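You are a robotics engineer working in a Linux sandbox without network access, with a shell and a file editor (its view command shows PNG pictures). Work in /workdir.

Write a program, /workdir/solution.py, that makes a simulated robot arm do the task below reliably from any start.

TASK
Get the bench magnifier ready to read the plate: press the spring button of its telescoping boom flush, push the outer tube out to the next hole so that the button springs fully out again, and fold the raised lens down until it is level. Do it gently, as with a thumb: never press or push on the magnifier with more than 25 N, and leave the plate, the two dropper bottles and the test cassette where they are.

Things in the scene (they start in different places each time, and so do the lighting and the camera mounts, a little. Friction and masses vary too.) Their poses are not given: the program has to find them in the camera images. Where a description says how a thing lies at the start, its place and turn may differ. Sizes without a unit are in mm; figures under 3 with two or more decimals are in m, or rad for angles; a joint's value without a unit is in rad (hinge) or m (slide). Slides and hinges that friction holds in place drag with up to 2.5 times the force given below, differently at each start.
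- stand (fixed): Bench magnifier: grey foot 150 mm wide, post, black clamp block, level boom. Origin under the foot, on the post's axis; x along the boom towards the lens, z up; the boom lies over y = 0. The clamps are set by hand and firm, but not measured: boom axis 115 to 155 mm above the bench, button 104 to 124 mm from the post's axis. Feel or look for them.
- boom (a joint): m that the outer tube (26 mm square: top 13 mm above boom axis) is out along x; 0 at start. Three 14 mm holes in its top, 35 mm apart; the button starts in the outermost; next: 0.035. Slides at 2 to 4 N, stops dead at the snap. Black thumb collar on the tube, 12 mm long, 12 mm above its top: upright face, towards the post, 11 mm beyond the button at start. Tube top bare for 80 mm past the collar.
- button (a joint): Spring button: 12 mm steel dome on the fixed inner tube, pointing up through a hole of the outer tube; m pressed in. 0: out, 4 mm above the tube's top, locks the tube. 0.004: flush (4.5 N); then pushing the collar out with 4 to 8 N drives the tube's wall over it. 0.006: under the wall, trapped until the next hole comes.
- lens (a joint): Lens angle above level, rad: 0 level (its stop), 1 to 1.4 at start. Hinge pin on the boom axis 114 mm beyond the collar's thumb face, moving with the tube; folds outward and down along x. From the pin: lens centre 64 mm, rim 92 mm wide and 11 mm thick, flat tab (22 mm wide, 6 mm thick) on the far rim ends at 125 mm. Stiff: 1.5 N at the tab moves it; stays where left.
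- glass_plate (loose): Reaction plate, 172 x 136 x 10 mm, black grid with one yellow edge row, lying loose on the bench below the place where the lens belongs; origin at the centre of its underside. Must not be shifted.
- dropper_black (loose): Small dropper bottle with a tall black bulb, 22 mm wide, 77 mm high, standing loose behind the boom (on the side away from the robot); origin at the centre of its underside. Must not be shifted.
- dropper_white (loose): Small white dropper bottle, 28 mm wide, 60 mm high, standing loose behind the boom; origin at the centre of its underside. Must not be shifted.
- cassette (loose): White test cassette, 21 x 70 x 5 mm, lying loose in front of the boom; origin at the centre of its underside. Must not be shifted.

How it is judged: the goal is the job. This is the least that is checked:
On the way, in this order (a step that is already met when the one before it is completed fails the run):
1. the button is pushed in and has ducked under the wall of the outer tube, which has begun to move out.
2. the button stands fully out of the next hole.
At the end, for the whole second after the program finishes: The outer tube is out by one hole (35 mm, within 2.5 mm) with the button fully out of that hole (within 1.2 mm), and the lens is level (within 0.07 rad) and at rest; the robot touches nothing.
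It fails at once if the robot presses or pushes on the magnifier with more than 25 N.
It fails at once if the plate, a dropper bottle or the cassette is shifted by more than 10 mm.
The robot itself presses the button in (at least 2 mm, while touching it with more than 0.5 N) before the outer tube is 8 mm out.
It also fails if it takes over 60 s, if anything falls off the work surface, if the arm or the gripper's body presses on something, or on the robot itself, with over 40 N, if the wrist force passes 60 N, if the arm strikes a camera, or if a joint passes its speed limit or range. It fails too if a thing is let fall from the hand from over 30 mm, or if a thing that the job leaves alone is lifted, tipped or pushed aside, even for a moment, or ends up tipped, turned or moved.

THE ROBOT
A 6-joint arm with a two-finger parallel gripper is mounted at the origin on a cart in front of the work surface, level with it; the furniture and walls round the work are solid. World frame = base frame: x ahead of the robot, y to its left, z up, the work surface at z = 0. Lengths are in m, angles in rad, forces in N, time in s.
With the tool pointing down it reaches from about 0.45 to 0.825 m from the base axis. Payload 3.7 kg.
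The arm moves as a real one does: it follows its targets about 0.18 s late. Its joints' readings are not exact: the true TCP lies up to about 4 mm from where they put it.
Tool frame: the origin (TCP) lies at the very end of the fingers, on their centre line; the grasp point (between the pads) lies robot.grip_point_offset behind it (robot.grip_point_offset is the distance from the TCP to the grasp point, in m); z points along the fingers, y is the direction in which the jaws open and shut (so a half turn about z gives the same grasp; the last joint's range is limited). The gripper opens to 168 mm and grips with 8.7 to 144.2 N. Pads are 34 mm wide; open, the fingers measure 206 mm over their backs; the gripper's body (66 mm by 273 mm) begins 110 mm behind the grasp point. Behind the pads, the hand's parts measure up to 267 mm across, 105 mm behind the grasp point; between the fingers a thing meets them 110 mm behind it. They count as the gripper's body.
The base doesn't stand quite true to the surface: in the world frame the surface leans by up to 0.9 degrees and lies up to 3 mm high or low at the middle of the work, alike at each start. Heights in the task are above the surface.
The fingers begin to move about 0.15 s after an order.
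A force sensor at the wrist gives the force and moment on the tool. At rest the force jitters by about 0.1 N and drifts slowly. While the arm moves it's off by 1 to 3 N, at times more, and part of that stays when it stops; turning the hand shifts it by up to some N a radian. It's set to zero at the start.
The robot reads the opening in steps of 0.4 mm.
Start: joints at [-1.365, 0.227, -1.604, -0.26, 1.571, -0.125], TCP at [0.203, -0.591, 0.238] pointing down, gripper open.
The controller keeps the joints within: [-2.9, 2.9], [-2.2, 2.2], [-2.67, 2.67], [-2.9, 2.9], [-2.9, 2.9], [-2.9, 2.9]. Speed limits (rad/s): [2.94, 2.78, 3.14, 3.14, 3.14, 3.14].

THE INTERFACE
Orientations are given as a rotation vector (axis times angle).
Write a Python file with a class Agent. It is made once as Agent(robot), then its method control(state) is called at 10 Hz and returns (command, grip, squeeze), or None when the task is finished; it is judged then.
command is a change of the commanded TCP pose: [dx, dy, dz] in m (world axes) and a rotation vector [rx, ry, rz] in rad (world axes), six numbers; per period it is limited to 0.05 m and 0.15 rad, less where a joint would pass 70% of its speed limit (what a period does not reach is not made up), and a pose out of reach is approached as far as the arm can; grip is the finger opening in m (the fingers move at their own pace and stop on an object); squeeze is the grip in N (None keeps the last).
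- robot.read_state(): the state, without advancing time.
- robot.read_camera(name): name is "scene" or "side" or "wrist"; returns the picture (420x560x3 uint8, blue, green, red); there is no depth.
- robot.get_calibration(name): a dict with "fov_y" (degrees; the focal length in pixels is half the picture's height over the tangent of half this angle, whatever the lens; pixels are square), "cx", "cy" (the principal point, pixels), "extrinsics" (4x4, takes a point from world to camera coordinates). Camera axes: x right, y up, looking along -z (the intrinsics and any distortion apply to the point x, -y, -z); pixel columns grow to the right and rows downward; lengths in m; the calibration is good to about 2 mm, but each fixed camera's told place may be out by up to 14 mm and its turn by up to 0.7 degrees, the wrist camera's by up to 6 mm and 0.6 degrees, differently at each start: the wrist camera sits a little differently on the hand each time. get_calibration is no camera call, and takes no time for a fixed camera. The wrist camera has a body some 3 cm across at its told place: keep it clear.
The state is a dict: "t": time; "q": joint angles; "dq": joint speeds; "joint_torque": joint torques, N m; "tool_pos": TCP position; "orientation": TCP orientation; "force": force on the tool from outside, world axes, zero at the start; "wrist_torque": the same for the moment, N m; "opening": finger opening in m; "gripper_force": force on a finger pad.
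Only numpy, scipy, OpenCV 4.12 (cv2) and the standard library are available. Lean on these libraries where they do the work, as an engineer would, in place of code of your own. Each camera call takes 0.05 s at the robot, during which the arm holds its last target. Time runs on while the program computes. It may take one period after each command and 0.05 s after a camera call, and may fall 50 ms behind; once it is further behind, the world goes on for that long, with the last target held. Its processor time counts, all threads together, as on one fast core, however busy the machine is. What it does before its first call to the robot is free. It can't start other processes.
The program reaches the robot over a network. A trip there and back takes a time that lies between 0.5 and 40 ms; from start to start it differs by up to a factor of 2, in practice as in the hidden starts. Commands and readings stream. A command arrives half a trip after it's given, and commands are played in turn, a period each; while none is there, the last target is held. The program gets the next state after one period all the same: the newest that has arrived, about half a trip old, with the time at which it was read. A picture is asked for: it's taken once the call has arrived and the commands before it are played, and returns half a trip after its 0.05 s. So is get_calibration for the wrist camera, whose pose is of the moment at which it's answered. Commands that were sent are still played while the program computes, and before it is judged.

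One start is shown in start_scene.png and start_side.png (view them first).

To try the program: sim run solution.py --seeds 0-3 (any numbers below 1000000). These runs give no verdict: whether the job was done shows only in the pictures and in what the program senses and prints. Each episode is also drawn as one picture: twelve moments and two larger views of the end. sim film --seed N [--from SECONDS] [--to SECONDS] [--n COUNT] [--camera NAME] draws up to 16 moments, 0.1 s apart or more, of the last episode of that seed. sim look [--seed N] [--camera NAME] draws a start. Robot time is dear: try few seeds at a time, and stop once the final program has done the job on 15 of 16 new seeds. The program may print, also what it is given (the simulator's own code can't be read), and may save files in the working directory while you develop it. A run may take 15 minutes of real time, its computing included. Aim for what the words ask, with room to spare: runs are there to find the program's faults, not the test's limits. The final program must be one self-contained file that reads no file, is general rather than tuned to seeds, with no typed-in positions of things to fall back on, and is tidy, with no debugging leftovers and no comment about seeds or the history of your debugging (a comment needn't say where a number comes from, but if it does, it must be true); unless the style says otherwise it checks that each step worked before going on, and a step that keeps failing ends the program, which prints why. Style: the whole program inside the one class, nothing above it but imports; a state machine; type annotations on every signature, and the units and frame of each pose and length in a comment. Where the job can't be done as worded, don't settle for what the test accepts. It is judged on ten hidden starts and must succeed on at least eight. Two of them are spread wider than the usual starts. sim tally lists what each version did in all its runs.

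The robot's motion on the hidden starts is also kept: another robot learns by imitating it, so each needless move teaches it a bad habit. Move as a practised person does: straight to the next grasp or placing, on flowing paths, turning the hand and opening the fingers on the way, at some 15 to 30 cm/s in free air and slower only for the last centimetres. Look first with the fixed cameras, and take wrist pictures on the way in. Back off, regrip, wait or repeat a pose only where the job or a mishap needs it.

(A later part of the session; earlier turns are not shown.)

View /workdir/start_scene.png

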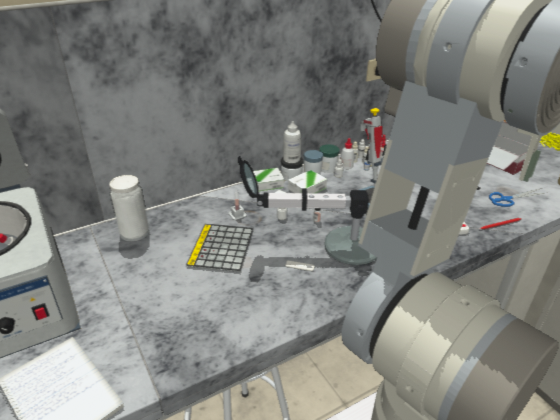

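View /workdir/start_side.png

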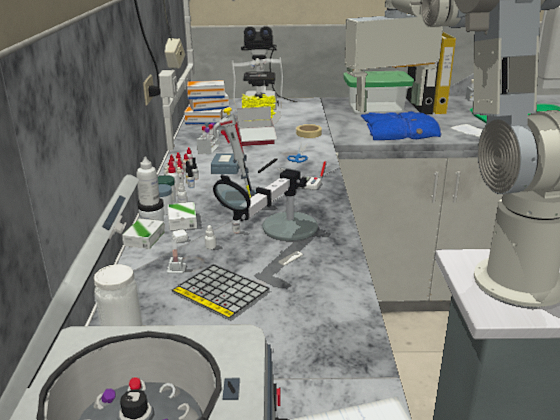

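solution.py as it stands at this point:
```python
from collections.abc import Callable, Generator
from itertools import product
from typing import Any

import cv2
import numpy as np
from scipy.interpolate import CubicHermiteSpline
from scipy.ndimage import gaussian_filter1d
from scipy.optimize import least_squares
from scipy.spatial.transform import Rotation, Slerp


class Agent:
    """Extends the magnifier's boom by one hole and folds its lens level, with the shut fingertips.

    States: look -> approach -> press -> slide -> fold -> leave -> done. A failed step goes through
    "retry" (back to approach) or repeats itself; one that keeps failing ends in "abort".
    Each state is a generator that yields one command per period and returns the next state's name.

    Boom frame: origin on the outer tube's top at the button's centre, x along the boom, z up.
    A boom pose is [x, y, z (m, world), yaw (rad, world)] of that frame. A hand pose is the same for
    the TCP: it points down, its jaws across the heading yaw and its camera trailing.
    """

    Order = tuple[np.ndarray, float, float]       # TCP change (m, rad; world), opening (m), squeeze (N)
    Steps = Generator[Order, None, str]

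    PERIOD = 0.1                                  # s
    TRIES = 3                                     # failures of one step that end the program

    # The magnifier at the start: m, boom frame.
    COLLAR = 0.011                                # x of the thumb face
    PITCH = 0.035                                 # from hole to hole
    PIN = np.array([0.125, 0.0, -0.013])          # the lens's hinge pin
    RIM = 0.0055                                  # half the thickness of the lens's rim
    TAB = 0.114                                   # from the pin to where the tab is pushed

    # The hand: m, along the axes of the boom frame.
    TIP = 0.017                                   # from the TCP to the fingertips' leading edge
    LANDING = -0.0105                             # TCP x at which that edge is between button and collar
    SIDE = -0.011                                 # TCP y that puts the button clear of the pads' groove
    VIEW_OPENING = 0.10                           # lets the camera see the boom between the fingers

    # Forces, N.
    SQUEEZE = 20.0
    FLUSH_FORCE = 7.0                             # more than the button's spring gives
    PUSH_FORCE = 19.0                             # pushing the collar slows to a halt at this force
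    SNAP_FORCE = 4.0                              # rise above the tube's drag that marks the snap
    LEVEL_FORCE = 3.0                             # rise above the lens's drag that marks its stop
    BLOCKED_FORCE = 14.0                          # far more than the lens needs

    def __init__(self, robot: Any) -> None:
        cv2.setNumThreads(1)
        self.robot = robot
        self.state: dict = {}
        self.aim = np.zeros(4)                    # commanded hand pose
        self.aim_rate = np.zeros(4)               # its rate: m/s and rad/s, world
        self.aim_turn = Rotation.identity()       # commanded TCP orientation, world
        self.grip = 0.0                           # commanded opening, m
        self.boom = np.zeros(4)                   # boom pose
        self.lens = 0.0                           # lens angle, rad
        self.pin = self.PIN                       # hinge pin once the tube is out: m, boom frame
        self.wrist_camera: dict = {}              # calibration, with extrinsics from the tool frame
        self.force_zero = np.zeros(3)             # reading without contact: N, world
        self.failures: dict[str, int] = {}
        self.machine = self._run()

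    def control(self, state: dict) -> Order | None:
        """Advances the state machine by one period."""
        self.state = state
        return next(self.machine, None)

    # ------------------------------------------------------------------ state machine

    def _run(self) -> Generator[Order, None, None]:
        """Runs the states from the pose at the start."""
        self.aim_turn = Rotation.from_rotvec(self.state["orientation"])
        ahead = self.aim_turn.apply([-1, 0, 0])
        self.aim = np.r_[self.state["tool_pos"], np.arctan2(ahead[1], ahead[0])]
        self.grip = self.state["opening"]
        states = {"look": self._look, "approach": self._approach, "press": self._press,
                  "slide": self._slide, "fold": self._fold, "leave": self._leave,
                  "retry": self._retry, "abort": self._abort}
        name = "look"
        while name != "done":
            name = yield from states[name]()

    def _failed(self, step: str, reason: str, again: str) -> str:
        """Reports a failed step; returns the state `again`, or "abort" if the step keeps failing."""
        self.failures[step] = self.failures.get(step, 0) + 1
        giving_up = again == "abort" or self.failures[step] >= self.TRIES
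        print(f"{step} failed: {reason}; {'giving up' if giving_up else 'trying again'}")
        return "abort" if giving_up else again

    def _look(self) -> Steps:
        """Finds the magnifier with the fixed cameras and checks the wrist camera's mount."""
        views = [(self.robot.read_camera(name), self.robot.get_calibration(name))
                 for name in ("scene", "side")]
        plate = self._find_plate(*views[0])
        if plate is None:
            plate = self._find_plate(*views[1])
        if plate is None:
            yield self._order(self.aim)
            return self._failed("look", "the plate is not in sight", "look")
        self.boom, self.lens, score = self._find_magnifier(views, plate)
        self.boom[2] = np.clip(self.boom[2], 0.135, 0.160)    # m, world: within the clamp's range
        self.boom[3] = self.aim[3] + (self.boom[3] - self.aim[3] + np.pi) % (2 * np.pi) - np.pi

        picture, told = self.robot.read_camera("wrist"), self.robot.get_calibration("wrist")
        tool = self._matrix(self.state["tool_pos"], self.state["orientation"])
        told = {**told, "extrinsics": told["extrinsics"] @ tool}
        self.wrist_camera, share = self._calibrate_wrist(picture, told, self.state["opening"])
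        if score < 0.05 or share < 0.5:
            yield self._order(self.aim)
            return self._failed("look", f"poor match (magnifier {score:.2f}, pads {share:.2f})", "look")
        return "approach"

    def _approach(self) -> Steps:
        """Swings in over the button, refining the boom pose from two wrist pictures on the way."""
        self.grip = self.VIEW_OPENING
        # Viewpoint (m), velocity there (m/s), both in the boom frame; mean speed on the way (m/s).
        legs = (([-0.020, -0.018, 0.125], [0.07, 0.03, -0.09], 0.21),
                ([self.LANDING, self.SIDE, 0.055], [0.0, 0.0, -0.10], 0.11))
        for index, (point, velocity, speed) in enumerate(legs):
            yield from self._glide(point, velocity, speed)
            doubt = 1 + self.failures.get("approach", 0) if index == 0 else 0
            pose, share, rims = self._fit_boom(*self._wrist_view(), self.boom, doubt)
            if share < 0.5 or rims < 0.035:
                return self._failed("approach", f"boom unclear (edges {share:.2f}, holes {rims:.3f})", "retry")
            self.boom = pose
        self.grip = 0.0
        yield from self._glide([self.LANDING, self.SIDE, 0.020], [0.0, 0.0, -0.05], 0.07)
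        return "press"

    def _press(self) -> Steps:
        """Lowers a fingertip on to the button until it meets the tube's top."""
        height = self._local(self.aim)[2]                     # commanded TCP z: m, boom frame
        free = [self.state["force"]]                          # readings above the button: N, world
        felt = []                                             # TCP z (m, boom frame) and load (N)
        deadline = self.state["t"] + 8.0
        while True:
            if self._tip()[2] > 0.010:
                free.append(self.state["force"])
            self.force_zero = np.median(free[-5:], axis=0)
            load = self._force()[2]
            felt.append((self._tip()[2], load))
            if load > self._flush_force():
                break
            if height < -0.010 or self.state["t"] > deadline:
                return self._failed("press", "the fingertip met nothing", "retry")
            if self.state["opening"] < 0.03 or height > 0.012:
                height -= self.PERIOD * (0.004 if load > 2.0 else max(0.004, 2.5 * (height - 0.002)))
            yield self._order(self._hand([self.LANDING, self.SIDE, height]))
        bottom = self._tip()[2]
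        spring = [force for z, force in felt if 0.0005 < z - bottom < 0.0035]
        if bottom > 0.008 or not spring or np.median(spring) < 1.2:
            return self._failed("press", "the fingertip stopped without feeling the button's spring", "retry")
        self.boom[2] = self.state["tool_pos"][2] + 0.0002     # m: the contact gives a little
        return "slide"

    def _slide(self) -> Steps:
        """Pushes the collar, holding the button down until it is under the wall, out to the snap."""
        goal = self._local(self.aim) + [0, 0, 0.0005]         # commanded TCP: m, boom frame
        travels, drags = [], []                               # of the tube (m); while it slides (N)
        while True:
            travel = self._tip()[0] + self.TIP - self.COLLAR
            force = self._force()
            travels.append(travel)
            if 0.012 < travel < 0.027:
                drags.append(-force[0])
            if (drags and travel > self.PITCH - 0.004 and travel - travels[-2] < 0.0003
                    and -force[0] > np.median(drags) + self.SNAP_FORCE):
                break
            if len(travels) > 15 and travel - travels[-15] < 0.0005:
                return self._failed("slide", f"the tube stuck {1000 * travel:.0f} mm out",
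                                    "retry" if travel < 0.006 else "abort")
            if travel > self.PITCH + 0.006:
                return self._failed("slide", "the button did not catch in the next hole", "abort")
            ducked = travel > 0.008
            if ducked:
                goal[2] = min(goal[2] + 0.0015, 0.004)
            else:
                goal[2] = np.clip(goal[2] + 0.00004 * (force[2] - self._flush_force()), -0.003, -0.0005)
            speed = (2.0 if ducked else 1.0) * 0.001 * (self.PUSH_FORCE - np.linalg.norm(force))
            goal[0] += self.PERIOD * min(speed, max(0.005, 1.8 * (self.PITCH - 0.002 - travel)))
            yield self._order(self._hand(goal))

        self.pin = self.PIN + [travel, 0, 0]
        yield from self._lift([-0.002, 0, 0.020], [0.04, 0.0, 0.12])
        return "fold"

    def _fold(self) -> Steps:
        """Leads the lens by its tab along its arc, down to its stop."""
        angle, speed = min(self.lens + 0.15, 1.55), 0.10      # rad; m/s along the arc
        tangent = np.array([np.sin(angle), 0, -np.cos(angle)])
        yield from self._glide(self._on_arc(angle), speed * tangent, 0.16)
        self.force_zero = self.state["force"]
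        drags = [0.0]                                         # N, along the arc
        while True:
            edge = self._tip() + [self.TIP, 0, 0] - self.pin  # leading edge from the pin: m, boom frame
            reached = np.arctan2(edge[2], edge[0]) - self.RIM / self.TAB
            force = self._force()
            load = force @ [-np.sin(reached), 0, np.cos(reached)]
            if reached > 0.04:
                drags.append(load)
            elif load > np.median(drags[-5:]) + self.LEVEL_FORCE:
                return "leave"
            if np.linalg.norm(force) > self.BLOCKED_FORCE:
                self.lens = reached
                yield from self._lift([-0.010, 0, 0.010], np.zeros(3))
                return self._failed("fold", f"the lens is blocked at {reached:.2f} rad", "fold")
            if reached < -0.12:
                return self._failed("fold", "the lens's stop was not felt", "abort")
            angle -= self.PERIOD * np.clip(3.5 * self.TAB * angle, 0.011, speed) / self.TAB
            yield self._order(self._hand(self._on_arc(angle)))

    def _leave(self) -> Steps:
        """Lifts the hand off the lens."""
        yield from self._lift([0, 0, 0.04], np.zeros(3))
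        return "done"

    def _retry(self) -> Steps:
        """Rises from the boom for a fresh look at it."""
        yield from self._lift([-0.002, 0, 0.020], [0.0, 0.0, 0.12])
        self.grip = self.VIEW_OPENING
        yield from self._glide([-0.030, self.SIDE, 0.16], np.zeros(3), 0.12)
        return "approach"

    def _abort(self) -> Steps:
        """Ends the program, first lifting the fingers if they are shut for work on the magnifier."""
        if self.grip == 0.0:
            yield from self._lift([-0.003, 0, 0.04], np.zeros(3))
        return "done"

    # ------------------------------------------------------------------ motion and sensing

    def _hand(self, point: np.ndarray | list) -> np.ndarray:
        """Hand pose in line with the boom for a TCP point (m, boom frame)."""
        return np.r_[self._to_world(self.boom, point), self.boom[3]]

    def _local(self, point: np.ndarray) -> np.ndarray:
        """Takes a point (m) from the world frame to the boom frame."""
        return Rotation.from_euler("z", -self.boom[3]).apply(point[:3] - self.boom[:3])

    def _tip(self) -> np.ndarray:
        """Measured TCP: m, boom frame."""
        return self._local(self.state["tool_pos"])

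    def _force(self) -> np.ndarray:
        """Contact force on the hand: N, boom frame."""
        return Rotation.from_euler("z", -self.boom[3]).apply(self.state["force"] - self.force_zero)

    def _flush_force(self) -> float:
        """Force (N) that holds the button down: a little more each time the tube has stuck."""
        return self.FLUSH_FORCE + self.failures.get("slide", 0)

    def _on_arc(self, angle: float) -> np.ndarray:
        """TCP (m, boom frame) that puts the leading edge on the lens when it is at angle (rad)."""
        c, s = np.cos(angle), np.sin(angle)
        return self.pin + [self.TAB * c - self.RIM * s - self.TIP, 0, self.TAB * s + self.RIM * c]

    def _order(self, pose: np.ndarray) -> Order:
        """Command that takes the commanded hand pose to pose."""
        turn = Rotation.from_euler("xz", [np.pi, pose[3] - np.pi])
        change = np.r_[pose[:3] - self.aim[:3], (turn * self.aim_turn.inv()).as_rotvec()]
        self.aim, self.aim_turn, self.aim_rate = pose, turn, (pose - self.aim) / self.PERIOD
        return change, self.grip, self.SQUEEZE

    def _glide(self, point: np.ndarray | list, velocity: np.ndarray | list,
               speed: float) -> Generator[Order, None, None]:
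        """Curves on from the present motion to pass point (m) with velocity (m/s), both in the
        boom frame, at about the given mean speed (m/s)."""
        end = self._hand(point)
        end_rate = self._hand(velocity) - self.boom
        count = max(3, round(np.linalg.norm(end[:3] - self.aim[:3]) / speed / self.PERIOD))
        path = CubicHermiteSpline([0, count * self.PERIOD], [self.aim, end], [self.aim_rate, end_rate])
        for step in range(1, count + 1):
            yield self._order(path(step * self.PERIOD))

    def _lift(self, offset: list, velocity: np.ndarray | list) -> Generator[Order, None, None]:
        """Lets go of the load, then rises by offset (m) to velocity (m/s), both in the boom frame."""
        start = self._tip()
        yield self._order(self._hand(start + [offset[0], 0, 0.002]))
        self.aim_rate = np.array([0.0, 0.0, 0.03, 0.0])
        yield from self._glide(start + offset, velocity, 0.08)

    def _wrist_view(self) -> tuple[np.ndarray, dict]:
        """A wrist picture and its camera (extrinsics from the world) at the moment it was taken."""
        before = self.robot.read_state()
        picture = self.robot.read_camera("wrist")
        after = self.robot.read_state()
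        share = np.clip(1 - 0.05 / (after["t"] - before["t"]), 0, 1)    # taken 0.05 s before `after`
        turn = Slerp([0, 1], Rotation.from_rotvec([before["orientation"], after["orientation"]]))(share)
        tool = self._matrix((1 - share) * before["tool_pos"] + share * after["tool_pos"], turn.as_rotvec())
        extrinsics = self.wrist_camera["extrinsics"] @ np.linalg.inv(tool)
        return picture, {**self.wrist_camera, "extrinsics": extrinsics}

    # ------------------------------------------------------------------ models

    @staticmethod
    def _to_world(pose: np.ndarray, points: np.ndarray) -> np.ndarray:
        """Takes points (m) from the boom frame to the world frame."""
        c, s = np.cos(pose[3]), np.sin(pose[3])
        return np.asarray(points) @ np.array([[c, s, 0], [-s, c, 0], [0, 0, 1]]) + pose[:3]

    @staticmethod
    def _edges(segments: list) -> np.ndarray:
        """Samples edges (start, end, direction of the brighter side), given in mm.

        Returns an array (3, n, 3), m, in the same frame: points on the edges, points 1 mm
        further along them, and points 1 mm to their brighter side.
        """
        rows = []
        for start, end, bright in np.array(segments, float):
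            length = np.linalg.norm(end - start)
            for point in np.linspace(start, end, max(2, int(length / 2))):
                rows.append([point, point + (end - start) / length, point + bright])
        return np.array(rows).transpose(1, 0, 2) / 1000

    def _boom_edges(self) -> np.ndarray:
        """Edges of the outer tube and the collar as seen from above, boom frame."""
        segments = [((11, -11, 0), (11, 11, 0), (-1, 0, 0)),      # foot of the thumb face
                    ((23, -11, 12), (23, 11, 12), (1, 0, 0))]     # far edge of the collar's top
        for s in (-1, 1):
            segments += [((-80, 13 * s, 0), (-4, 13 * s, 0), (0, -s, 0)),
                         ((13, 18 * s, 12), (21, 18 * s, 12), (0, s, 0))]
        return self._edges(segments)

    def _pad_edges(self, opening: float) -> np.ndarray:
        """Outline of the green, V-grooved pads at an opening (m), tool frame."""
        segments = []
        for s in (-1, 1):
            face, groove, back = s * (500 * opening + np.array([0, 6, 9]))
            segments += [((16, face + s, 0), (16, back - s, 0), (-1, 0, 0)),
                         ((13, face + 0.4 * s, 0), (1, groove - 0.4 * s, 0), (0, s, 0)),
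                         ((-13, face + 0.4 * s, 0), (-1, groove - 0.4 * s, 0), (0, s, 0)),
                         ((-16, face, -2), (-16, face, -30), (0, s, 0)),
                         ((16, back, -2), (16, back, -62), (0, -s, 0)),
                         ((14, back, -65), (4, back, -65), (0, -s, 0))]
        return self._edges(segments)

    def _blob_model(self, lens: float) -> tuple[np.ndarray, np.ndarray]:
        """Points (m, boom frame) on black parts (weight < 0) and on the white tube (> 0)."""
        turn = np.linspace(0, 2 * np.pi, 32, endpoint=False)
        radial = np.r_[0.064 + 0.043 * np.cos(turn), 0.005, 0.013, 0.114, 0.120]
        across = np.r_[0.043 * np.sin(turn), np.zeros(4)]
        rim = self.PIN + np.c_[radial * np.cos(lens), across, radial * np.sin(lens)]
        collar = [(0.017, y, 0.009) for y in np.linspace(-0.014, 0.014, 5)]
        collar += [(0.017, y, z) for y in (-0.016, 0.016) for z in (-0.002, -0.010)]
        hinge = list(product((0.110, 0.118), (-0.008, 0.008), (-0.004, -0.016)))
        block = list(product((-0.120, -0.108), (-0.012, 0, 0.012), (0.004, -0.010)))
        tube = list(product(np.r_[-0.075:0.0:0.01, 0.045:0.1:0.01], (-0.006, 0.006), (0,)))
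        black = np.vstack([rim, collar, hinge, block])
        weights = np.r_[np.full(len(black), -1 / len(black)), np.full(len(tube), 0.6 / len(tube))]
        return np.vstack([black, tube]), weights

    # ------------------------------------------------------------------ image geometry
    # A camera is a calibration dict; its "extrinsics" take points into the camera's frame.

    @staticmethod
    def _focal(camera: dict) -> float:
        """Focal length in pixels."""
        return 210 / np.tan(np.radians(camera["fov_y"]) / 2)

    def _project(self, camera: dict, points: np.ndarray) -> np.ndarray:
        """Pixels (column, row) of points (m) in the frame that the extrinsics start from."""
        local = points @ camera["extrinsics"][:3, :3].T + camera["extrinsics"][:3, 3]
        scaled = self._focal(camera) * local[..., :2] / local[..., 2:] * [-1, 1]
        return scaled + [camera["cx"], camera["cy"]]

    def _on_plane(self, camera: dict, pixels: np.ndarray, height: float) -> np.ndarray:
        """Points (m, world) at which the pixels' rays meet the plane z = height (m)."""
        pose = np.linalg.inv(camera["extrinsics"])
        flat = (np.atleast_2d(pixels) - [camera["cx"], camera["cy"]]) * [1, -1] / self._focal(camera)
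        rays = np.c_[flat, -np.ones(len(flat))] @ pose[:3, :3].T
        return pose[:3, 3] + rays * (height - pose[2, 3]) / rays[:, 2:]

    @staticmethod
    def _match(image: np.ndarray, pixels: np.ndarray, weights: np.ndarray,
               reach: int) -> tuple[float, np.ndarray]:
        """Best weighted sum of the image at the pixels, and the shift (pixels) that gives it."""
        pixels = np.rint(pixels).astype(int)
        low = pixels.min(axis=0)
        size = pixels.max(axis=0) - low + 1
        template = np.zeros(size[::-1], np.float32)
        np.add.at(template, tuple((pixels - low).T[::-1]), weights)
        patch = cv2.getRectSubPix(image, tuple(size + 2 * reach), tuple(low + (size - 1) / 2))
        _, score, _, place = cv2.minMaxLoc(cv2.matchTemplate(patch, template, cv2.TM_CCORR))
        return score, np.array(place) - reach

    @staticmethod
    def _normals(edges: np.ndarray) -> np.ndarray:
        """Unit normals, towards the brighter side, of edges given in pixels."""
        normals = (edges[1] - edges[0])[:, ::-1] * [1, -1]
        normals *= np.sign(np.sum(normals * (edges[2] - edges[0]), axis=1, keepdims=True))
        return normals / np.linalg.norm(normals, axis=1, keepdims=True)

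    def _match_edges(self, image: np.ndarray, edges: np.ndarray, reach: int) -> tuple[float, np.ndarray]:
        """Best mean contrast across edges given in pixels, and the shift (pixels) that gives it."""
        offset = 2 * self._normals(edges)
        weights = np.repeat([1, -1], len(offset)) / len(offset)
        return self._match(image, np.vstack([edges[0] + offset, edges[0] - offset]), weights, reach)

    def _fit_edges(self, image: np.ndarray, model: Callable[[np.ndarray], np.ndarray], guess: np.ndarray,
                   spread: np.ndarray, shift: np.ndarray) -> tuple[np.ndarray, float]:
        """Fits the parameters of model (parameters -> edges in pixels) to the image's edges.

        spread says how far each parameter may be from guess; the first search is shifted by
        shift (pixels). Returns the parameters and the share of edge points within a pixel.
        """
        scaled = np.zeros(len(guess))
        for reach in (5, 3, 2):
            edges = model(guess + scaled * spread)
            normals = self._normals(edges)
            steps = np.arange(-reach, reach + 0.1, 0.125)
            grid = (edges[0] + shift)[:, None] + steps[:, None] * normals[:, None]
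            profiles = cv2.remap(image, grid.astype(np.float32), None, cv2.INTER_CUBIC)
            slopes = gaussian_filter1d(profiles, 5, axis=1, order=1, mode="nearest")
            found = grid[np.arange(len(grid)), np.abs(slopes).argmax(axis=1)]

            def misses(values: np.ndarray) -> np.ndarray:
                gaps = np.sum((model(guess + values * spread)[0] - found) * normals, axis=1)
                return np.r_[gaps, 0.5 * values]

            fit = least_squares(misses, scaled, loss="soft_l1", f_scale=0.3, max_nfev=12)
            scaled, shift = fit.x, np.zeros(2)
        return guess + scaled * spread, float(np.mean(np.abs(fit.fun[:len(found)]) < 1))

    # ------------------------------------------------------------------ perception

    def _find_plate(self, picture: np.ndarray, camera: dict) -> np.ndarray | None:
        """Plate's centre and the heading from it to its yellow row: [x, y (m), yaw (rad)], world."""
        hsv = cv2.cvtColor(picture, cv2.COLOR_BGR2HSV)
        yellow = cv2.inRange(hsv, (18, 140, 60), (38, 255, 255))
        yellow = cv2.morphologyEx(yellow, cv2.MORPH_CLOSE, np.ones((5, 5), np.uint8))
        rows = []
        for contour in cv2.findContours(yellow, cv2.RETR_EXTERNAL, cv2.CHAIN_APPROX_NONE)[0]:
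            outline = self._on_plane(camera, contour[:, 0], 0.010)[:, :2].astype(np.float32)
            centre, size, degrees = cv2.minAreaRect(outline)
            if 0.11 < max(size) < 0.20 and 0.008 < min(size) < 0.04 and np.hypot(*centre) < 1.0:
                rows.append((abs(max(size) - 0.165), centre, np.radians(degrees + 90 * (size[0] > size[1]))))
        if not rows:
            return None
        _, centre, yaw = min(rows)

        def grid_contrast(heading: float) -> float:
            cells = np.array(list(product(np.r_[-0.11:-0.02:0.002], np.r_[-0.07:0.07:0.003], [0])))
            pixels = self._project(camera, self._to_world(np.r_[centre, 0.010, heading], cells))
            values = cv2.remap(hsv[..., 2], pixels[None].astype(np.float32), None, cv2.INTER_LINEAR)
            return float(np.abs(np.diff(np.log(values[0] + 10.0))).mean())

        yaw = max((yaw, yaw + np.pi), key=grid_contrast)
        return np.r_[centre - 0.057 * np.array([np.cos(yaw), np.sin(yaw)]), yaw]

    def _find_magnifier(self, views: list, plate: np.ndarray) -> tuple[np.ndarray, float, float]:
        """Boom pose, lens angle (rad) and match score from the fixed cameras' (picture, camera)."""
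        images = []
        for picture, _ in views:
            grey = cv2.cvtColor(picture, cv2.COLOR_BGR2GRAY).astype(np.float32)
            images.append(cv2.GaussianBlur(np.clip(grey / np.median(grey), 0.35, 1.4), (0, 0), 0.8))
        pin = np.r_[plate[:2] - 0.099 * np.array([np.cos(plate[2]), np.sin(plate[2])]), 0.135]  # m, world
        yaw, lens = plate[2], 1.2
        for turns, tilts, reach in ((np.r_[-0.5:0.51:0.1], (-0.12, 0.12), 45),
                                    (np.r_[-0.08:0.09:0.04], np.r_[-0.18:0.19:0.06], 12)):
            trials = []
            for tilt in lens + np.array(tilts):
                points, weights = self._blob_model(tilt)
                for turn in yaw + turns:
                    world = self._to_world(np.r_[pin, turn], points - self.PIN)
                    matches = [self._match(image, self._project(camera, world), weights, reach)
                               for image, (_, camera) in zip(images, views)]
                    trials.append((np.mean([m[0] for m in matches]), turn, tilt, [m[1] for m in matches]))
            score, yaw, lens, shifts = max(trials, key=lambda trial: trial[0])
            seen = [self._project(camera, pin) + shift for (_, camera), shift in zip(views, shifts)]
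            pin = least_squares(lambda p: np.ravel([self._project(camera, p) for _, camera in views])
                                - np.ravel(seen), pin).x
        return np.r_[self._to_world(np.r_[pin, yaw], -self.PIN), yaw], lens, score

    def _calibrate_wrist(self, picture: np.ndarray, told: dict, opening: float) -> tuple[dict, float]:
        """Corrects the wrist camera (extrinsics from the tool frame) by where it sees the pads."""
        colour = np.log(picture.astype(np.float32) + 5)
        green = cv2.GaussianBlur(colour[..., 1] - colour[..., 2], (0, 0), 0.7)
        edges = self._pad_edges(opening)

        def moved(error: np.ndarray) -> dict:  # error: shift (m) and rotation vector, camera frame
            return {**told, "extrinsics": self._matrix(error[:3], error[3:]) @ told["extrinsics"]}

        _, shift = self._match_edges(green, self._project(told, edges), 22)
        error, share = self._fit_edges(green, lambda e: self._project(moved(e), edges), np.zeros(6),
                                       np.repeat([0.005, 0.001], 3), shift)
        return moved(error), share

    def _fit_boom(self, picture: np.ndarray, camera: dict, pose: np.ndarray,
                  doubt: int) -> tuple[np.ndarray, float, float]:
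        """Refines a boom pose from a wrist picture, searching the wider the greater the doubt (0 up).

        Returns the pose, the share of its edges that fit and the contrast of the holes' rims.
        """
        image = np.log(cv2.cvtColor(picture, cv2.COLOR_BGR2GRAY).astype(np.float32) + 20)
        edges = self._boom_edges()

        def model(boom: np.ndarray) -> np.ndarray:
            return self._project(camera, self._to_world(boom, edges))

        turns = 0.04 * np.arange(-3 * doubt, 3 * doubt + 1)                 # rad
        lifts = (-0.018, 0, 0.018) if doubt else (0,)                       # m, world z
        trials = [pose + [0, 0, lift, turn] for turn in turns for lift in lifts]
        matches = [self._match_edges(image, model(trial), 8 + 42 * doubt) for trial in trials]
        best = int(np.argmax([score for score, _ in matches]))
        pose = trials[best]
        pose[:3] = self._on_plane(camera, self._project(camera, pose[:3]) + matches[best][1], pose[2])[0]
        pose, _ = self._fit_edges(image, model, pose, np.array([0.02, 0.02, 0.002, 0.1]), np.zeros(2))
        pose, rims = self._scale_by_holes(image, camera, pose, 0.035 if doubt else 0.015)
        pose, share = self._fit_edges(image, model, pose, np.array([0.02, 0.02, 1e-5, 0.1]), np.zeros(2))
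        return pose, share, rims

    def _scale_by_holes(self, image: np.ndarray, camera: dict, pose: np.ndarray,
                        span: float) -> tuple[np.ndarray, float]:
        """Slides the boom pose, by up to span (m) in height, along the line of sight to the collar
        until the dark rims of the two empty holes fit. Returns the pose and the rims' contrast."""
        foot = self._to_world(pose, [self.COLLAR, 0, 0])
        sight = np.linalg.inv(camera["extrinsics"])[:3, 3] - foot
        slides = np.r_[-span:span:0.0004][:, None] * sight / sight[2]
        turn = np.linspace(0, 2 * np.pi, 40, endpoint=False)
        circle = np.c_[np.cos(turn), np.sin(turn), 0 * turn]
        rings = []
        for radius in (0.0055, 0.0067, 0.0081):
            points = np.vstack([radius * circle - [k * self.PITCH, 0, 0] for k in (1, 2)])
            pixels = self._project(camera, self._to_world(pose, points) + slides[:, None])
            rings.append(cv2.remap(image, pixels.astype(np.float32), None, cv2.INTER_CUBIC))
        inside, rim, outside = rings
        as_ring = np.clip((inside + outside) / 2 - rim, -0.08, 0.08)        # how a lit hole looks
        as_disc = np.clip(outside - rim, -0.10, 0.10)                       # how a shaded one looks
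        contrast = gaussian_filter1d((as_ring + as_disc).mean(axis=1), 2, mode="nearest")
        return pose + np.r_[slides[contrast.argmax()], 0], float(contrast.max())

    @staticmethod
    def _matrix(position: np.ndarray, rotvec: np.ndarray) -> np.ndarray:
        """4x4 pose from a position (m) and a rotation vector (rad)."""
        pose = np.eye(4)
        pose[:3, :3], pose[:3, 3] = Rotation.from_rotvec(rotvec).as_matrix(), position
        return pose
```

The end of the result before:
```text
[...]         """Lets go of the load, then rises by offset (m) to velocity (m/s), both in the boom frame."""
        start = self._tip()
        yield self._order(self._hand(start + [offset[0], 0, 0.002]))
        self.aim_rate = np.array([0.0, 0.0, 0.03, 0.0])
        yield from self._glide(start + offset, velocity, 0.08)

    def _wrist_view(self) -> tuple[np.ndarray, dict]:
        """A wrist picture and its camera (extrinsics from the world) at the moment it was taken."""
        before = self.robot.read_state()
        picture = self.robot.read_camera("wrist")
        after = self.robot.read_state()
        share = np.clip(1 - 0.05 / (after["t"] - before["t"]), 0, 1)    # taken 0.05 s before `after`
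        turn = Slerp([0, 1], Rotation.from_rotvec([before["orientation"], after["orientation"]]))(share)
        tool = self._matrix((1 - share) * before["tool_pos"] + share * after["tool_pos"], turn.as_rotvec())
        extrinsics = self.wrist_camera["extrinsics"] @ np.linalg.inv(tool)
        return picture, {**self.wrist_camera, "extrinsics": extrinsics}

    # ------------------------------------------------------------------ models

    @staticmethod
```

```bash
cd /workdir; sed -i 's/rims < 0.035/rims < 0.045/' solution.py; sim run solution.py --seeds 100-107
```

```text
seed 100: ran (15.02 s, 0.06 s of it while the program computed)
  peaks (forces smoothed over 0.04 s; joint_speed as a share of its limit): {'wrist_N': 14.31, 'joint_speed': 0.31}
seed 101: ran (17.02 s, 0.06 s of it while the program computed)
  peaks (forces smoothed over 0.04 s; joint_speed as a share of its limit): {'wrist_N': 13.49, 'joint_speed': 0.19}
seed 102: ran (15.81 s, 0.06 s of it while the program computed)
  peaks (forces smoothed over 0.04 s; joint_speed as a share of its limit): {'wrist_N': 13.07, 'joint_speed': 0.27}
seed 103: ran (15.1 s, 0.06 s of it while the program computed)
  peaks (forces smoothed over 0.04 s; joint_speed as a share of its limit): {'wrist_N': 13.93, 'joint_speed': 0.27}
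seed 104: ran (16.03 s, 0.06 s of it while the program computed)
  peaks (forces smoothed over 0.04 s; joint_speed as a share of its limit): {'wrist_N': 12.57, 'joint_speed': 0.33}
seed 105: ran (16.51 s, 0.06 s of it while the program computed)
  peaks (forces smoothed over 0.04 s; joint_speed as a share of its limit): {'wrist_N': 12.32, 'joint_speed': 0.26}
seed 106: ran (16.51 s, 0.06 s of it while the program computed)
  peaks (forces smoothed over 0.04 s; joint_speed as a share of its limit): {'wrist_N': 11.53, 'joint_speed': 0.27}
seed 107: ran (17.22 s, 0.07 s of it while the program computed)
  peaks (forces smoothed over 0.04 s; joint_speed as a share of its limit): {'wrist_N': 12.62, 'joint_speed': 0.24}
seed 100 drawn, picture: /workdir/pics/film_39_100.png
seed 101 drawn, picture: /workdir/pics/film_39_101.png
seed 102 drawn, picture: /workdir/pics/film_39_102.png
seed 103 drawn, picture: /workdir/pics/film_39_103.png
seed 104 drawn, picture: /workdir/pics/film_39_104.png
seed 105 drawn, picture: /workdir/pics/film_39_105.png
seed 106 drawn, picture: /workdir/pics/film_39_106.png
seed 107 drawn, picture: /workdir/pics/film_39_107.png
8 run
```

```bash
cd /workdir; cat > mo.py <<'E'
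import cv2,sys,glob,numpy as np
a=int(sys.argv[1]);o=[]
for s in range(a,a+8):
    im=cv2.imread(glob.glob(f'pics/film_*_{s}.png')[0]);f=cv2.imread(sys.argv[2+s-a]);h,w=f.shape[:2]
    o.append(np.hstack([im[675:1040,130:450],im[790:1125,720:1040][:365].repeat(1,0) if 0 else im[760:1125,720:1040],cv2.resize(f[:int(h*.75),int(w*.33):int(w*.63)],(200,365))]))
cv2.imwrite('m.png',np.vstack([np.hstack(o[i:i+2]) for i in range(0,8,2)]))
E
fs=""; for p in 100:15.02 101:17.02 102:15.81 103:15.1 104:16.03 105:16.51 106:16.51 107:17.22; do s=${p%:*}; t=$(python3 -c "print(round(${p#*:}-5.3,1))"); fs="$fs $(sim film --seed $s --from $t --to $t --n 1 --camera wrist | awk '{print $2}')"; done; echo $fs; python3 -c "
import cv2,sys;print(cv2.imread(sys.argv[1]).shape)" $fs; python3 mo.py 100 $fs
```

View /workdir/m.png

```text
/workdir/pics/part_2_100.png /workdir/pics/part_3_101.png /workdir/pics/part_4_102.png /workdir/pics/part_5_103.png /workdir/pics/part_6_104.png /workdir/pics/part_7_105.png /workdir/pics/part_8_106.png /workdir/pics/part_9_107.png
(450, 1200, 3)
```

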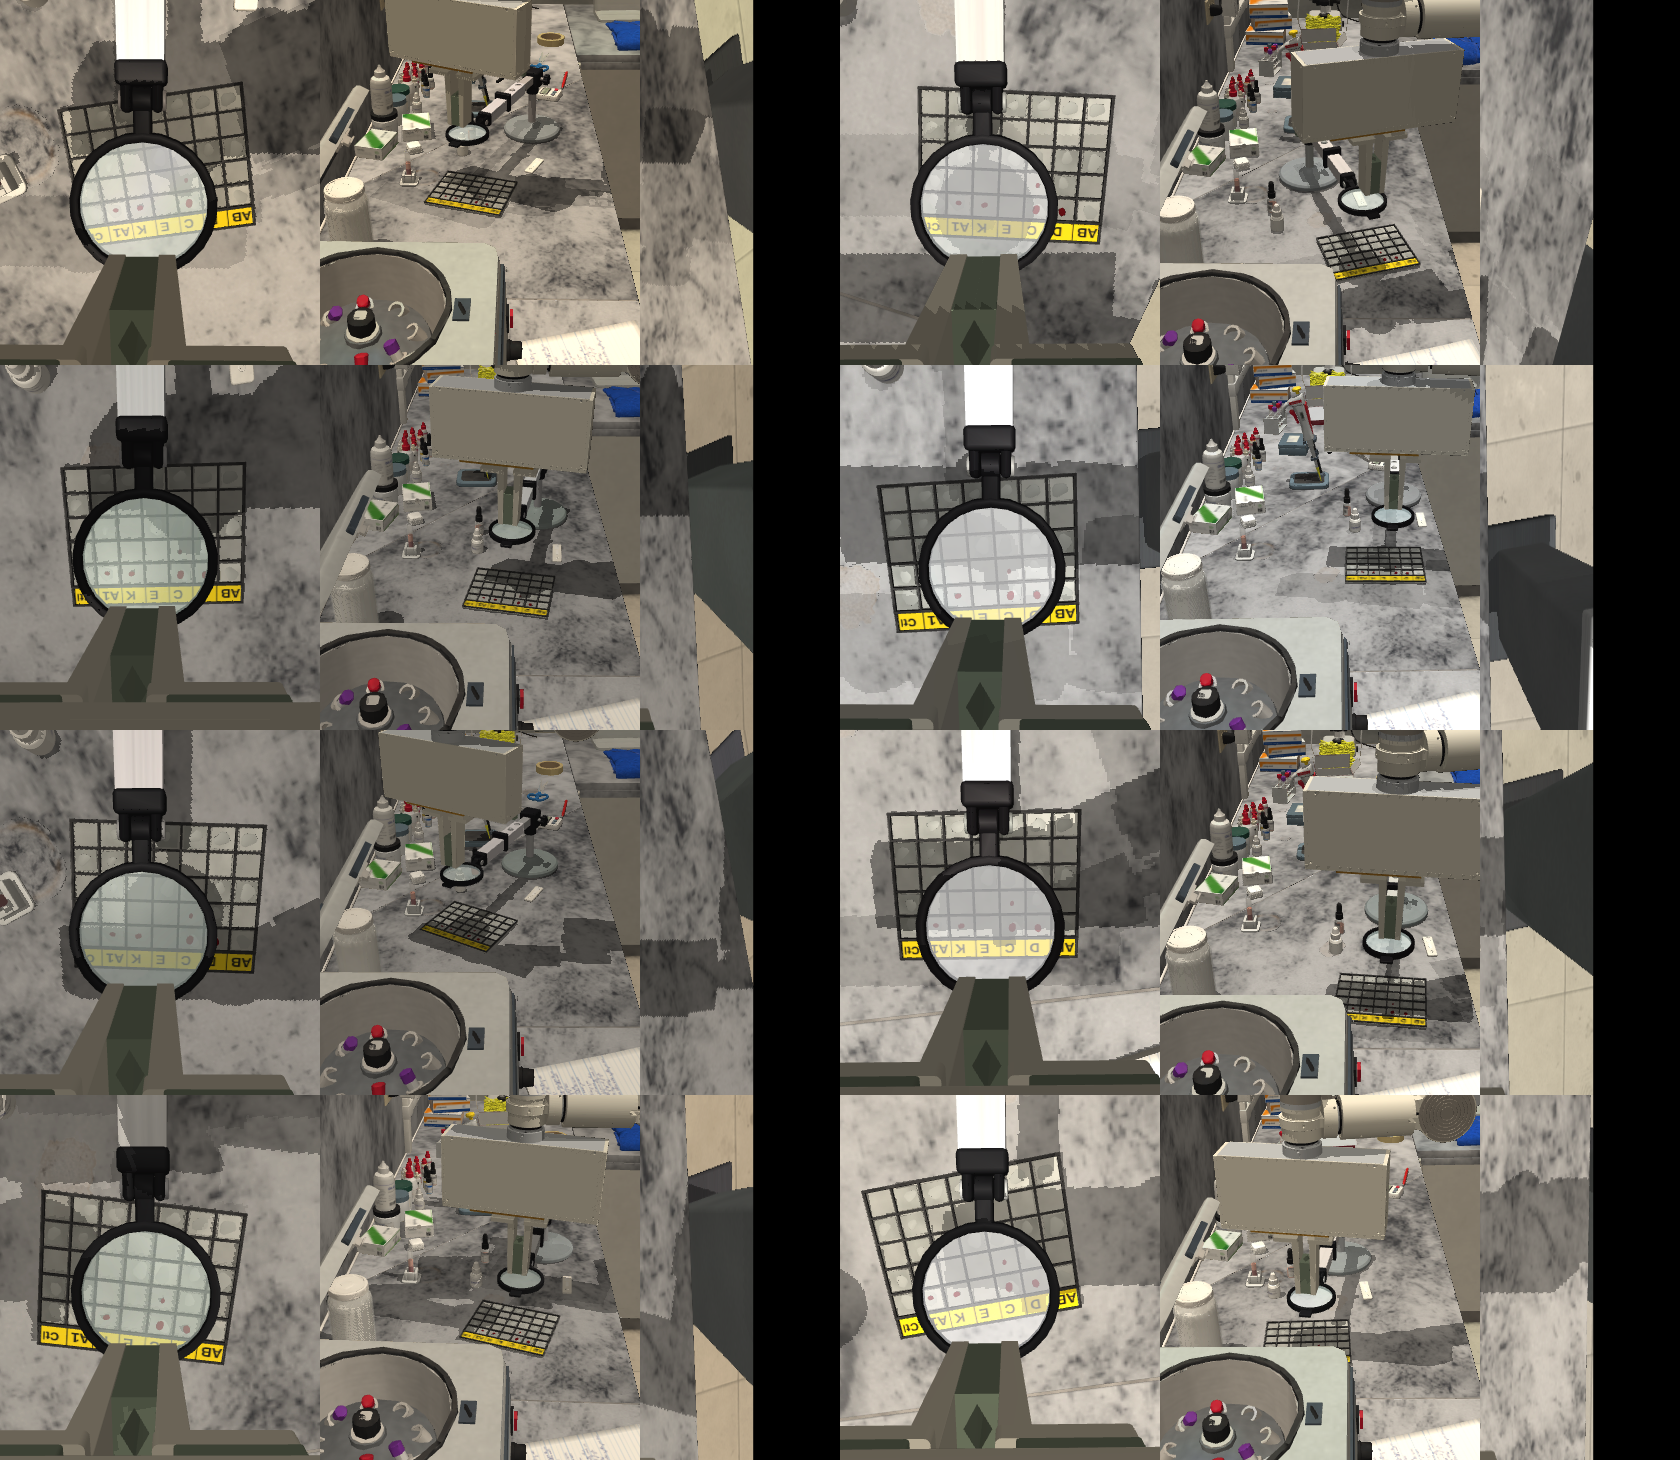

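```bash
cd /workdir; sim run solution.py --seeds 108-115 | tee out.txt | grep -v drawn; fs=""; for p in $(awk '/: ran/{gsub(/[:(]/,"");print $2":"$4}' out.txt); do s=${p%:*}; t=$(python3 -c "print(round(${p#*:}-5.3,1))"); fs="$fs $(sim film --seed $s --from $t --to $t --n 1 --camera wrist | awk '{print $2}')"; done; sed -i 's/cv2.resize(f\[.*(200,365))/f[:365,200:400]/' mo.py; python3 mo.py 108 $fs; python3 -c "
import cv2,glob,numpy as np
f=[cv2.imread(glob.glob(f'pics/part_*_{s}.png')[0])[:300,230:350] for s in range(100,116)]
cv2.imwrite('m2.png',cv2.resize(np.vstack([np.hstack(f[:8]),np.hstack(f[8:])]),None,fx=2,fy=2,interpolation=cv2.INTER_CUBIC))"; sim tally
```

View /workdir/m.png

View /workdir/m2.png

```text
seed 108: ran (15.77 s, 0.06 s of it while the program computed)
  peaks (forces smoothed over 0.04 s; joint_speed as a share of its limit): {'wrist_N': 14.14, 'joint_speed': 0.23}
seed 109: ran (15.6 s, 0.06 s of it while the program computed)
  peaks (forces smoothed over 0.04 s; joint_speed as a share of its limit): {'wrist_N': 12.64, 'joint_speed': 0.25}
seed 110: ran (16.12 s, 0.06 s of it while the program computed)
  peaks (forces smoothed over 0.04 s; joint_speed as a share of its limit): {'wrist_N': 12.73, 'joint_speed': 0.2}
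seed 111: ran (15.82 s, 0.07 s of it while the program computed)
  peaks (forces smoothed over 0.04 s; joint_speed as a share of its limit): {'wrist_N': 12.42, 'joint_speed': 0.21}
seed 112: ran (16.17 s, 0.06 s of it while the program computed)
  peaks (forces smoothed over 0.04 s; joint_speed as a share of its limit): {'wrist_N': 15.97, 'joint_speed': 0.27}
seed 113: ran (16.92 s, 0.06 s of it while the program computed)
  peaks (forces smoothed over 0.04 s; joint_speed as a share of its limit): {'wrist_N': 11.61, 'joint_speed': 0.21}
seed 114: ran (15.94 s, 0.07 s of it while the program computed)
  peaks (forces smoothed over 0.04 s; joint_speed as a share of its limit): {'wrist_N': 13.13, 'joint_speed': 0.25}
seed 115: ran (15.43 s, 0.06 s of it while the program computed)
  peaks (forces smoothed over 0.04 s; joint_speed as a share of its limit): {'wrist_N': 11.89, 'joint_speed': 0.22}
8 run
version 1, cap.py: 2 runs, on seeds 0-1; peak wrist force 0 N, highest fall 0 mm, largest shift of a thing to be left alone 0 mm
version 2, cap.py: 10 runs, on seeds 2-11; peak wrist force 0 N, highest fall 0 mm, largest shift of a thing to be left alone 0 mm
version 3, ex.py: 1 runs, on seeds 1; peak wrist force 2 N, highest fall 0 mm, largest shift of a thing to be left alone 0 mm
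version 4, ex.py: 8 runs, on seeds 20-27; peak wrist force 2 N, highest fall 0 mm, largest shift of a thing to be left alone 0 mm
version 5, ex.py: 1 runs, on seeds 20; peak wrist force 19 N, highest fall 0 mm, largest shift of a thing to be left alone 0 mm
version 6, dev.py: 1 runs, on seeds 21; peak wrist force 12 N, highest fall 0 mm, largest shift of a thing to be left alone 0 mm
version 7, dev.py: 6 runs, on seeds 30-35; peak wrist force 14 N, highest fall 0 mm, largest shift of a thing to be left alone 0 mm
version 8, inj.py: 2 runs, on seeds 40-41; peak wrist force 17 N, highest fall 0 mm, largest shift of a thing to be left alone 0 mm
version 9, solution.py as it stands: 16 runs, on seeds 100-115; peak wrist force 16 N, highest fall 0 mm, largest shift of a thing to be left alone 0 mm
```

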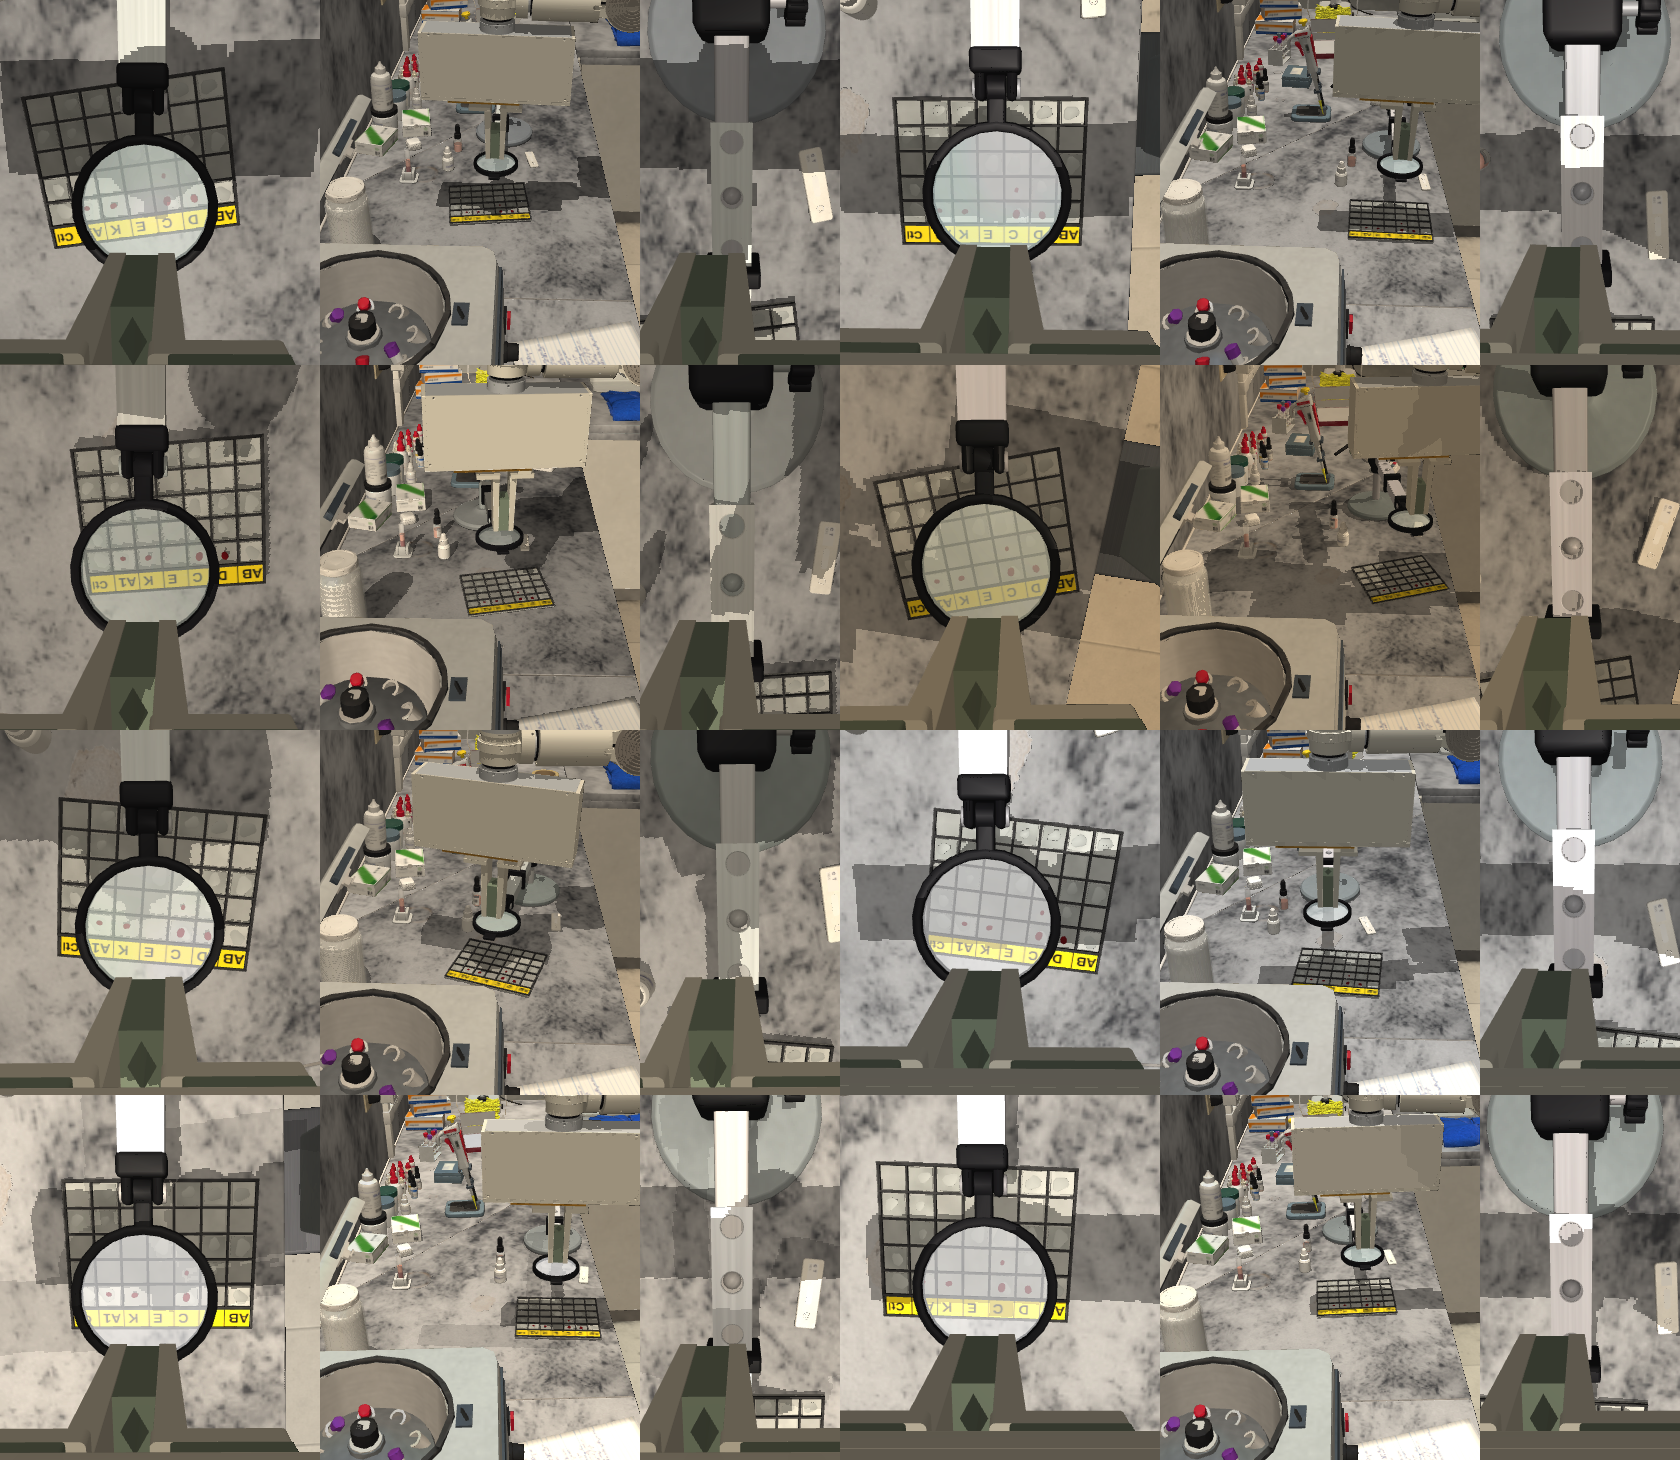

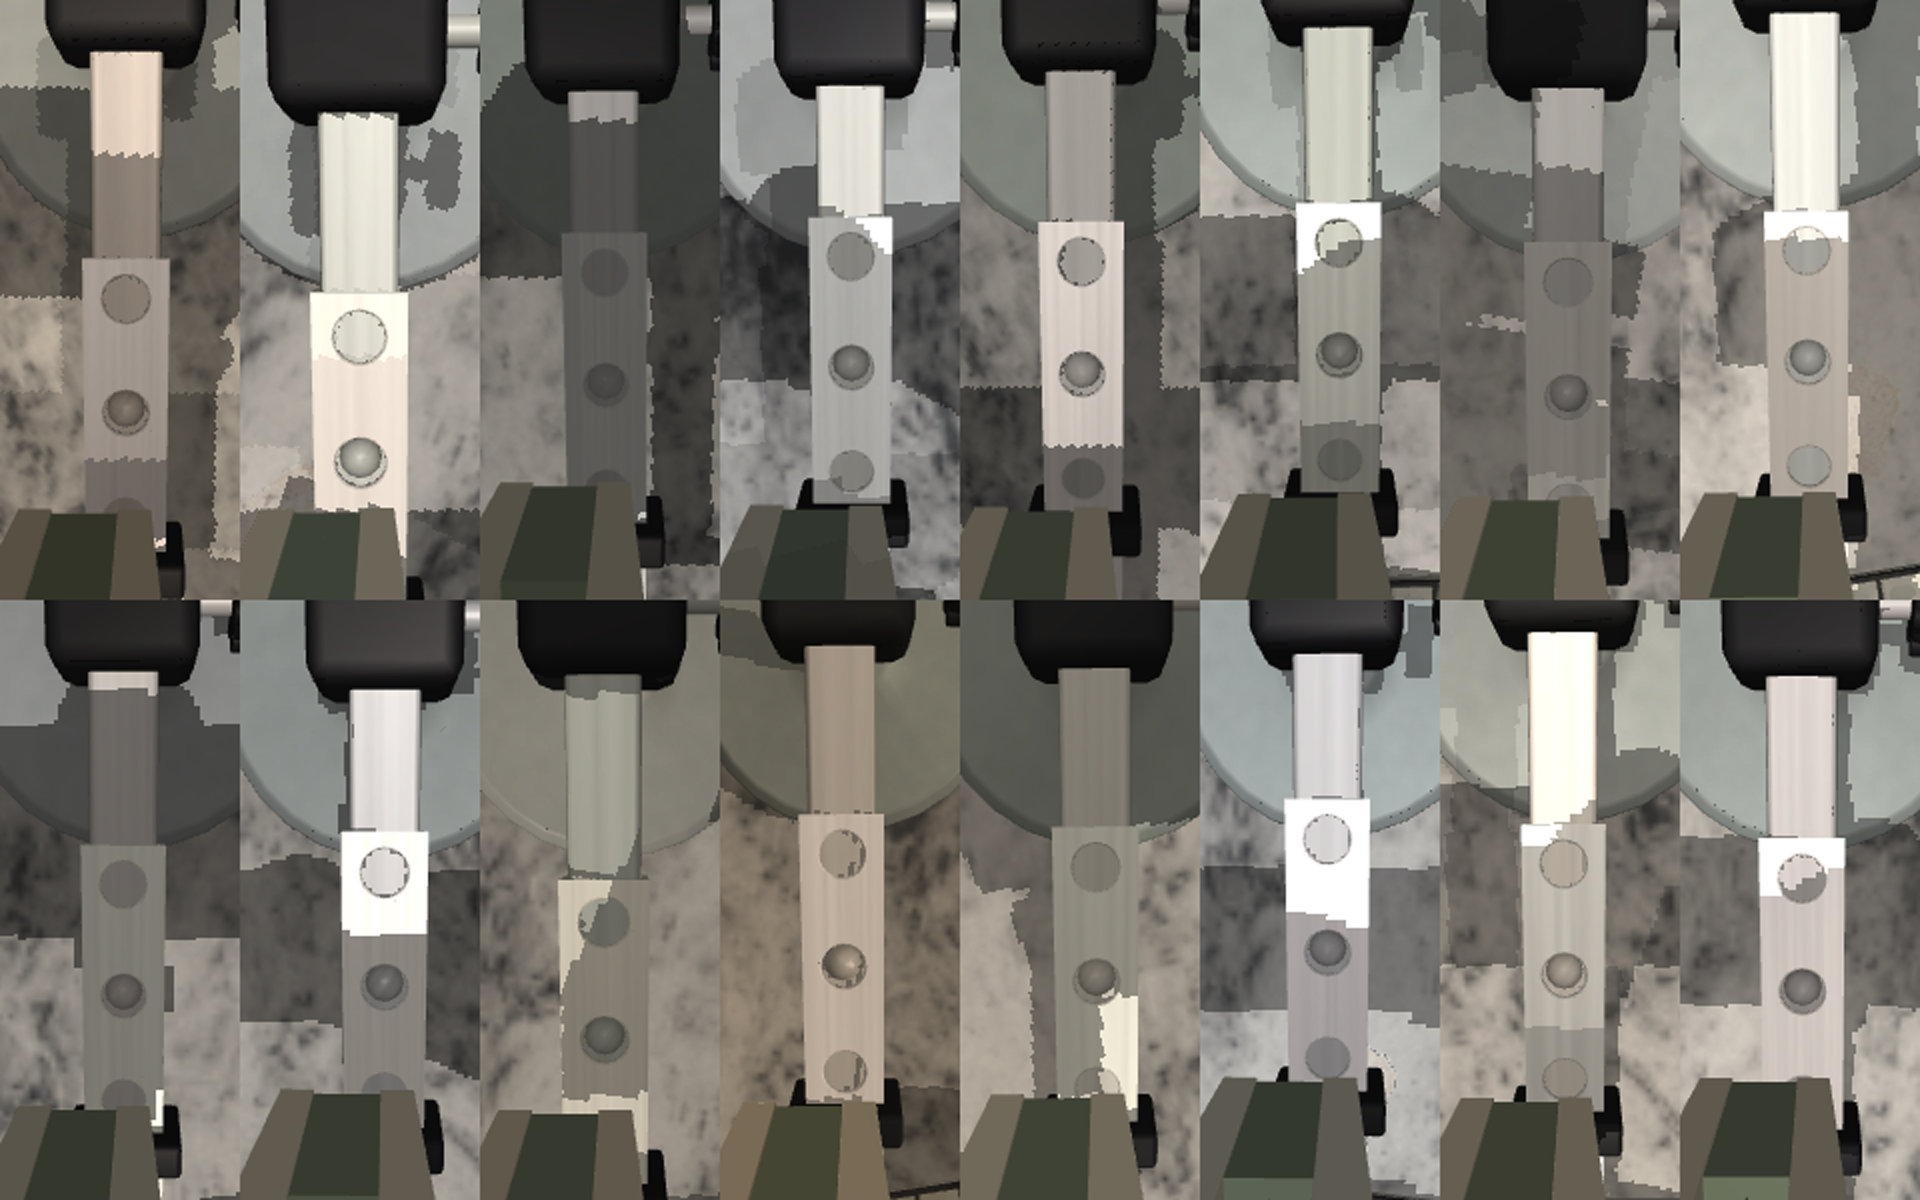

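```bash
cd /workdir; sed 's/^class Agent:/class Base:/' solution.py > chk.py; cat >> chk.py <<'E'

class Agent(Base):
    def _fold(s):
        yield from s._glide([-.0105,-.011,.022],np.zeros(3),.05)
        yield from s._glide([-.0105,-.011,.007],np.zeros(3),.03)
        z=.007;o=[]
        for i in range(50):
            z-=.00025;yield s._order(s._hand([-.0105,-.011,z]))
            if i==6: s.force_zero=s.state['force']
            if i>6:
                o.append(f"{s._tip()[2]*1e3:.1f}:{s._force()[2]:.1f}")
                if s._force()[2]>7: break
        print('height mm : load N',*o)
        return 'leave'
E
sim run chk.py --seeds 112 | grep -v drawn; sim tally | tail -2; rm -f prev.py inj.py chk.py dev.py visonly.py ex.py cap.py; rm -f *.txt; sed -n '298,$p' solution.py | grep -n -i -E "seed|debug|open\(" ; awk 'length>115' solution.py
```

```text
seed 112: ran (17.27 s, 0.06 s of it while the program computed)
  peaks (forces smoothed over 0.04 s; joint_speed as a share of its limit): {'wrist_N': 15.97, 'joint_speed': 0.27}
  printed:
    height mm : load N 6.4:0.2 6.2:0.2 5.9:0.2 5.6:0.1 5.4:0.2 5.1:-0.2 4.9:0.2 4.6:-0.0 4.4:-0.1 4.2:0.4 4.0:1.7 3.8:2.9 3.6:3.9 3.2:2.4 2.9:2.9 2.7:3.1 2.5:3.2 2.2:3.4 2.0:3.5 1.7:3.6 1.4:3.4 1.2:4.2 0.9:4.0 0.7:4.1 0.4:4.2 0.2:4.2 -0.0:6.3 -0.1:8.4
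1 run
version 9, solution.py as it stands: 16 runs, on seeds 100-115; peak wrist force 16 N, highest fall 0 mm, largest shift of a thing to be left alone 0 mm
version 10, chk.py: 1 runs, on seeds 112; peak wrist force 16 N, highest fall 0 mm, largest shift of a thing to be left alone 0 mm
```

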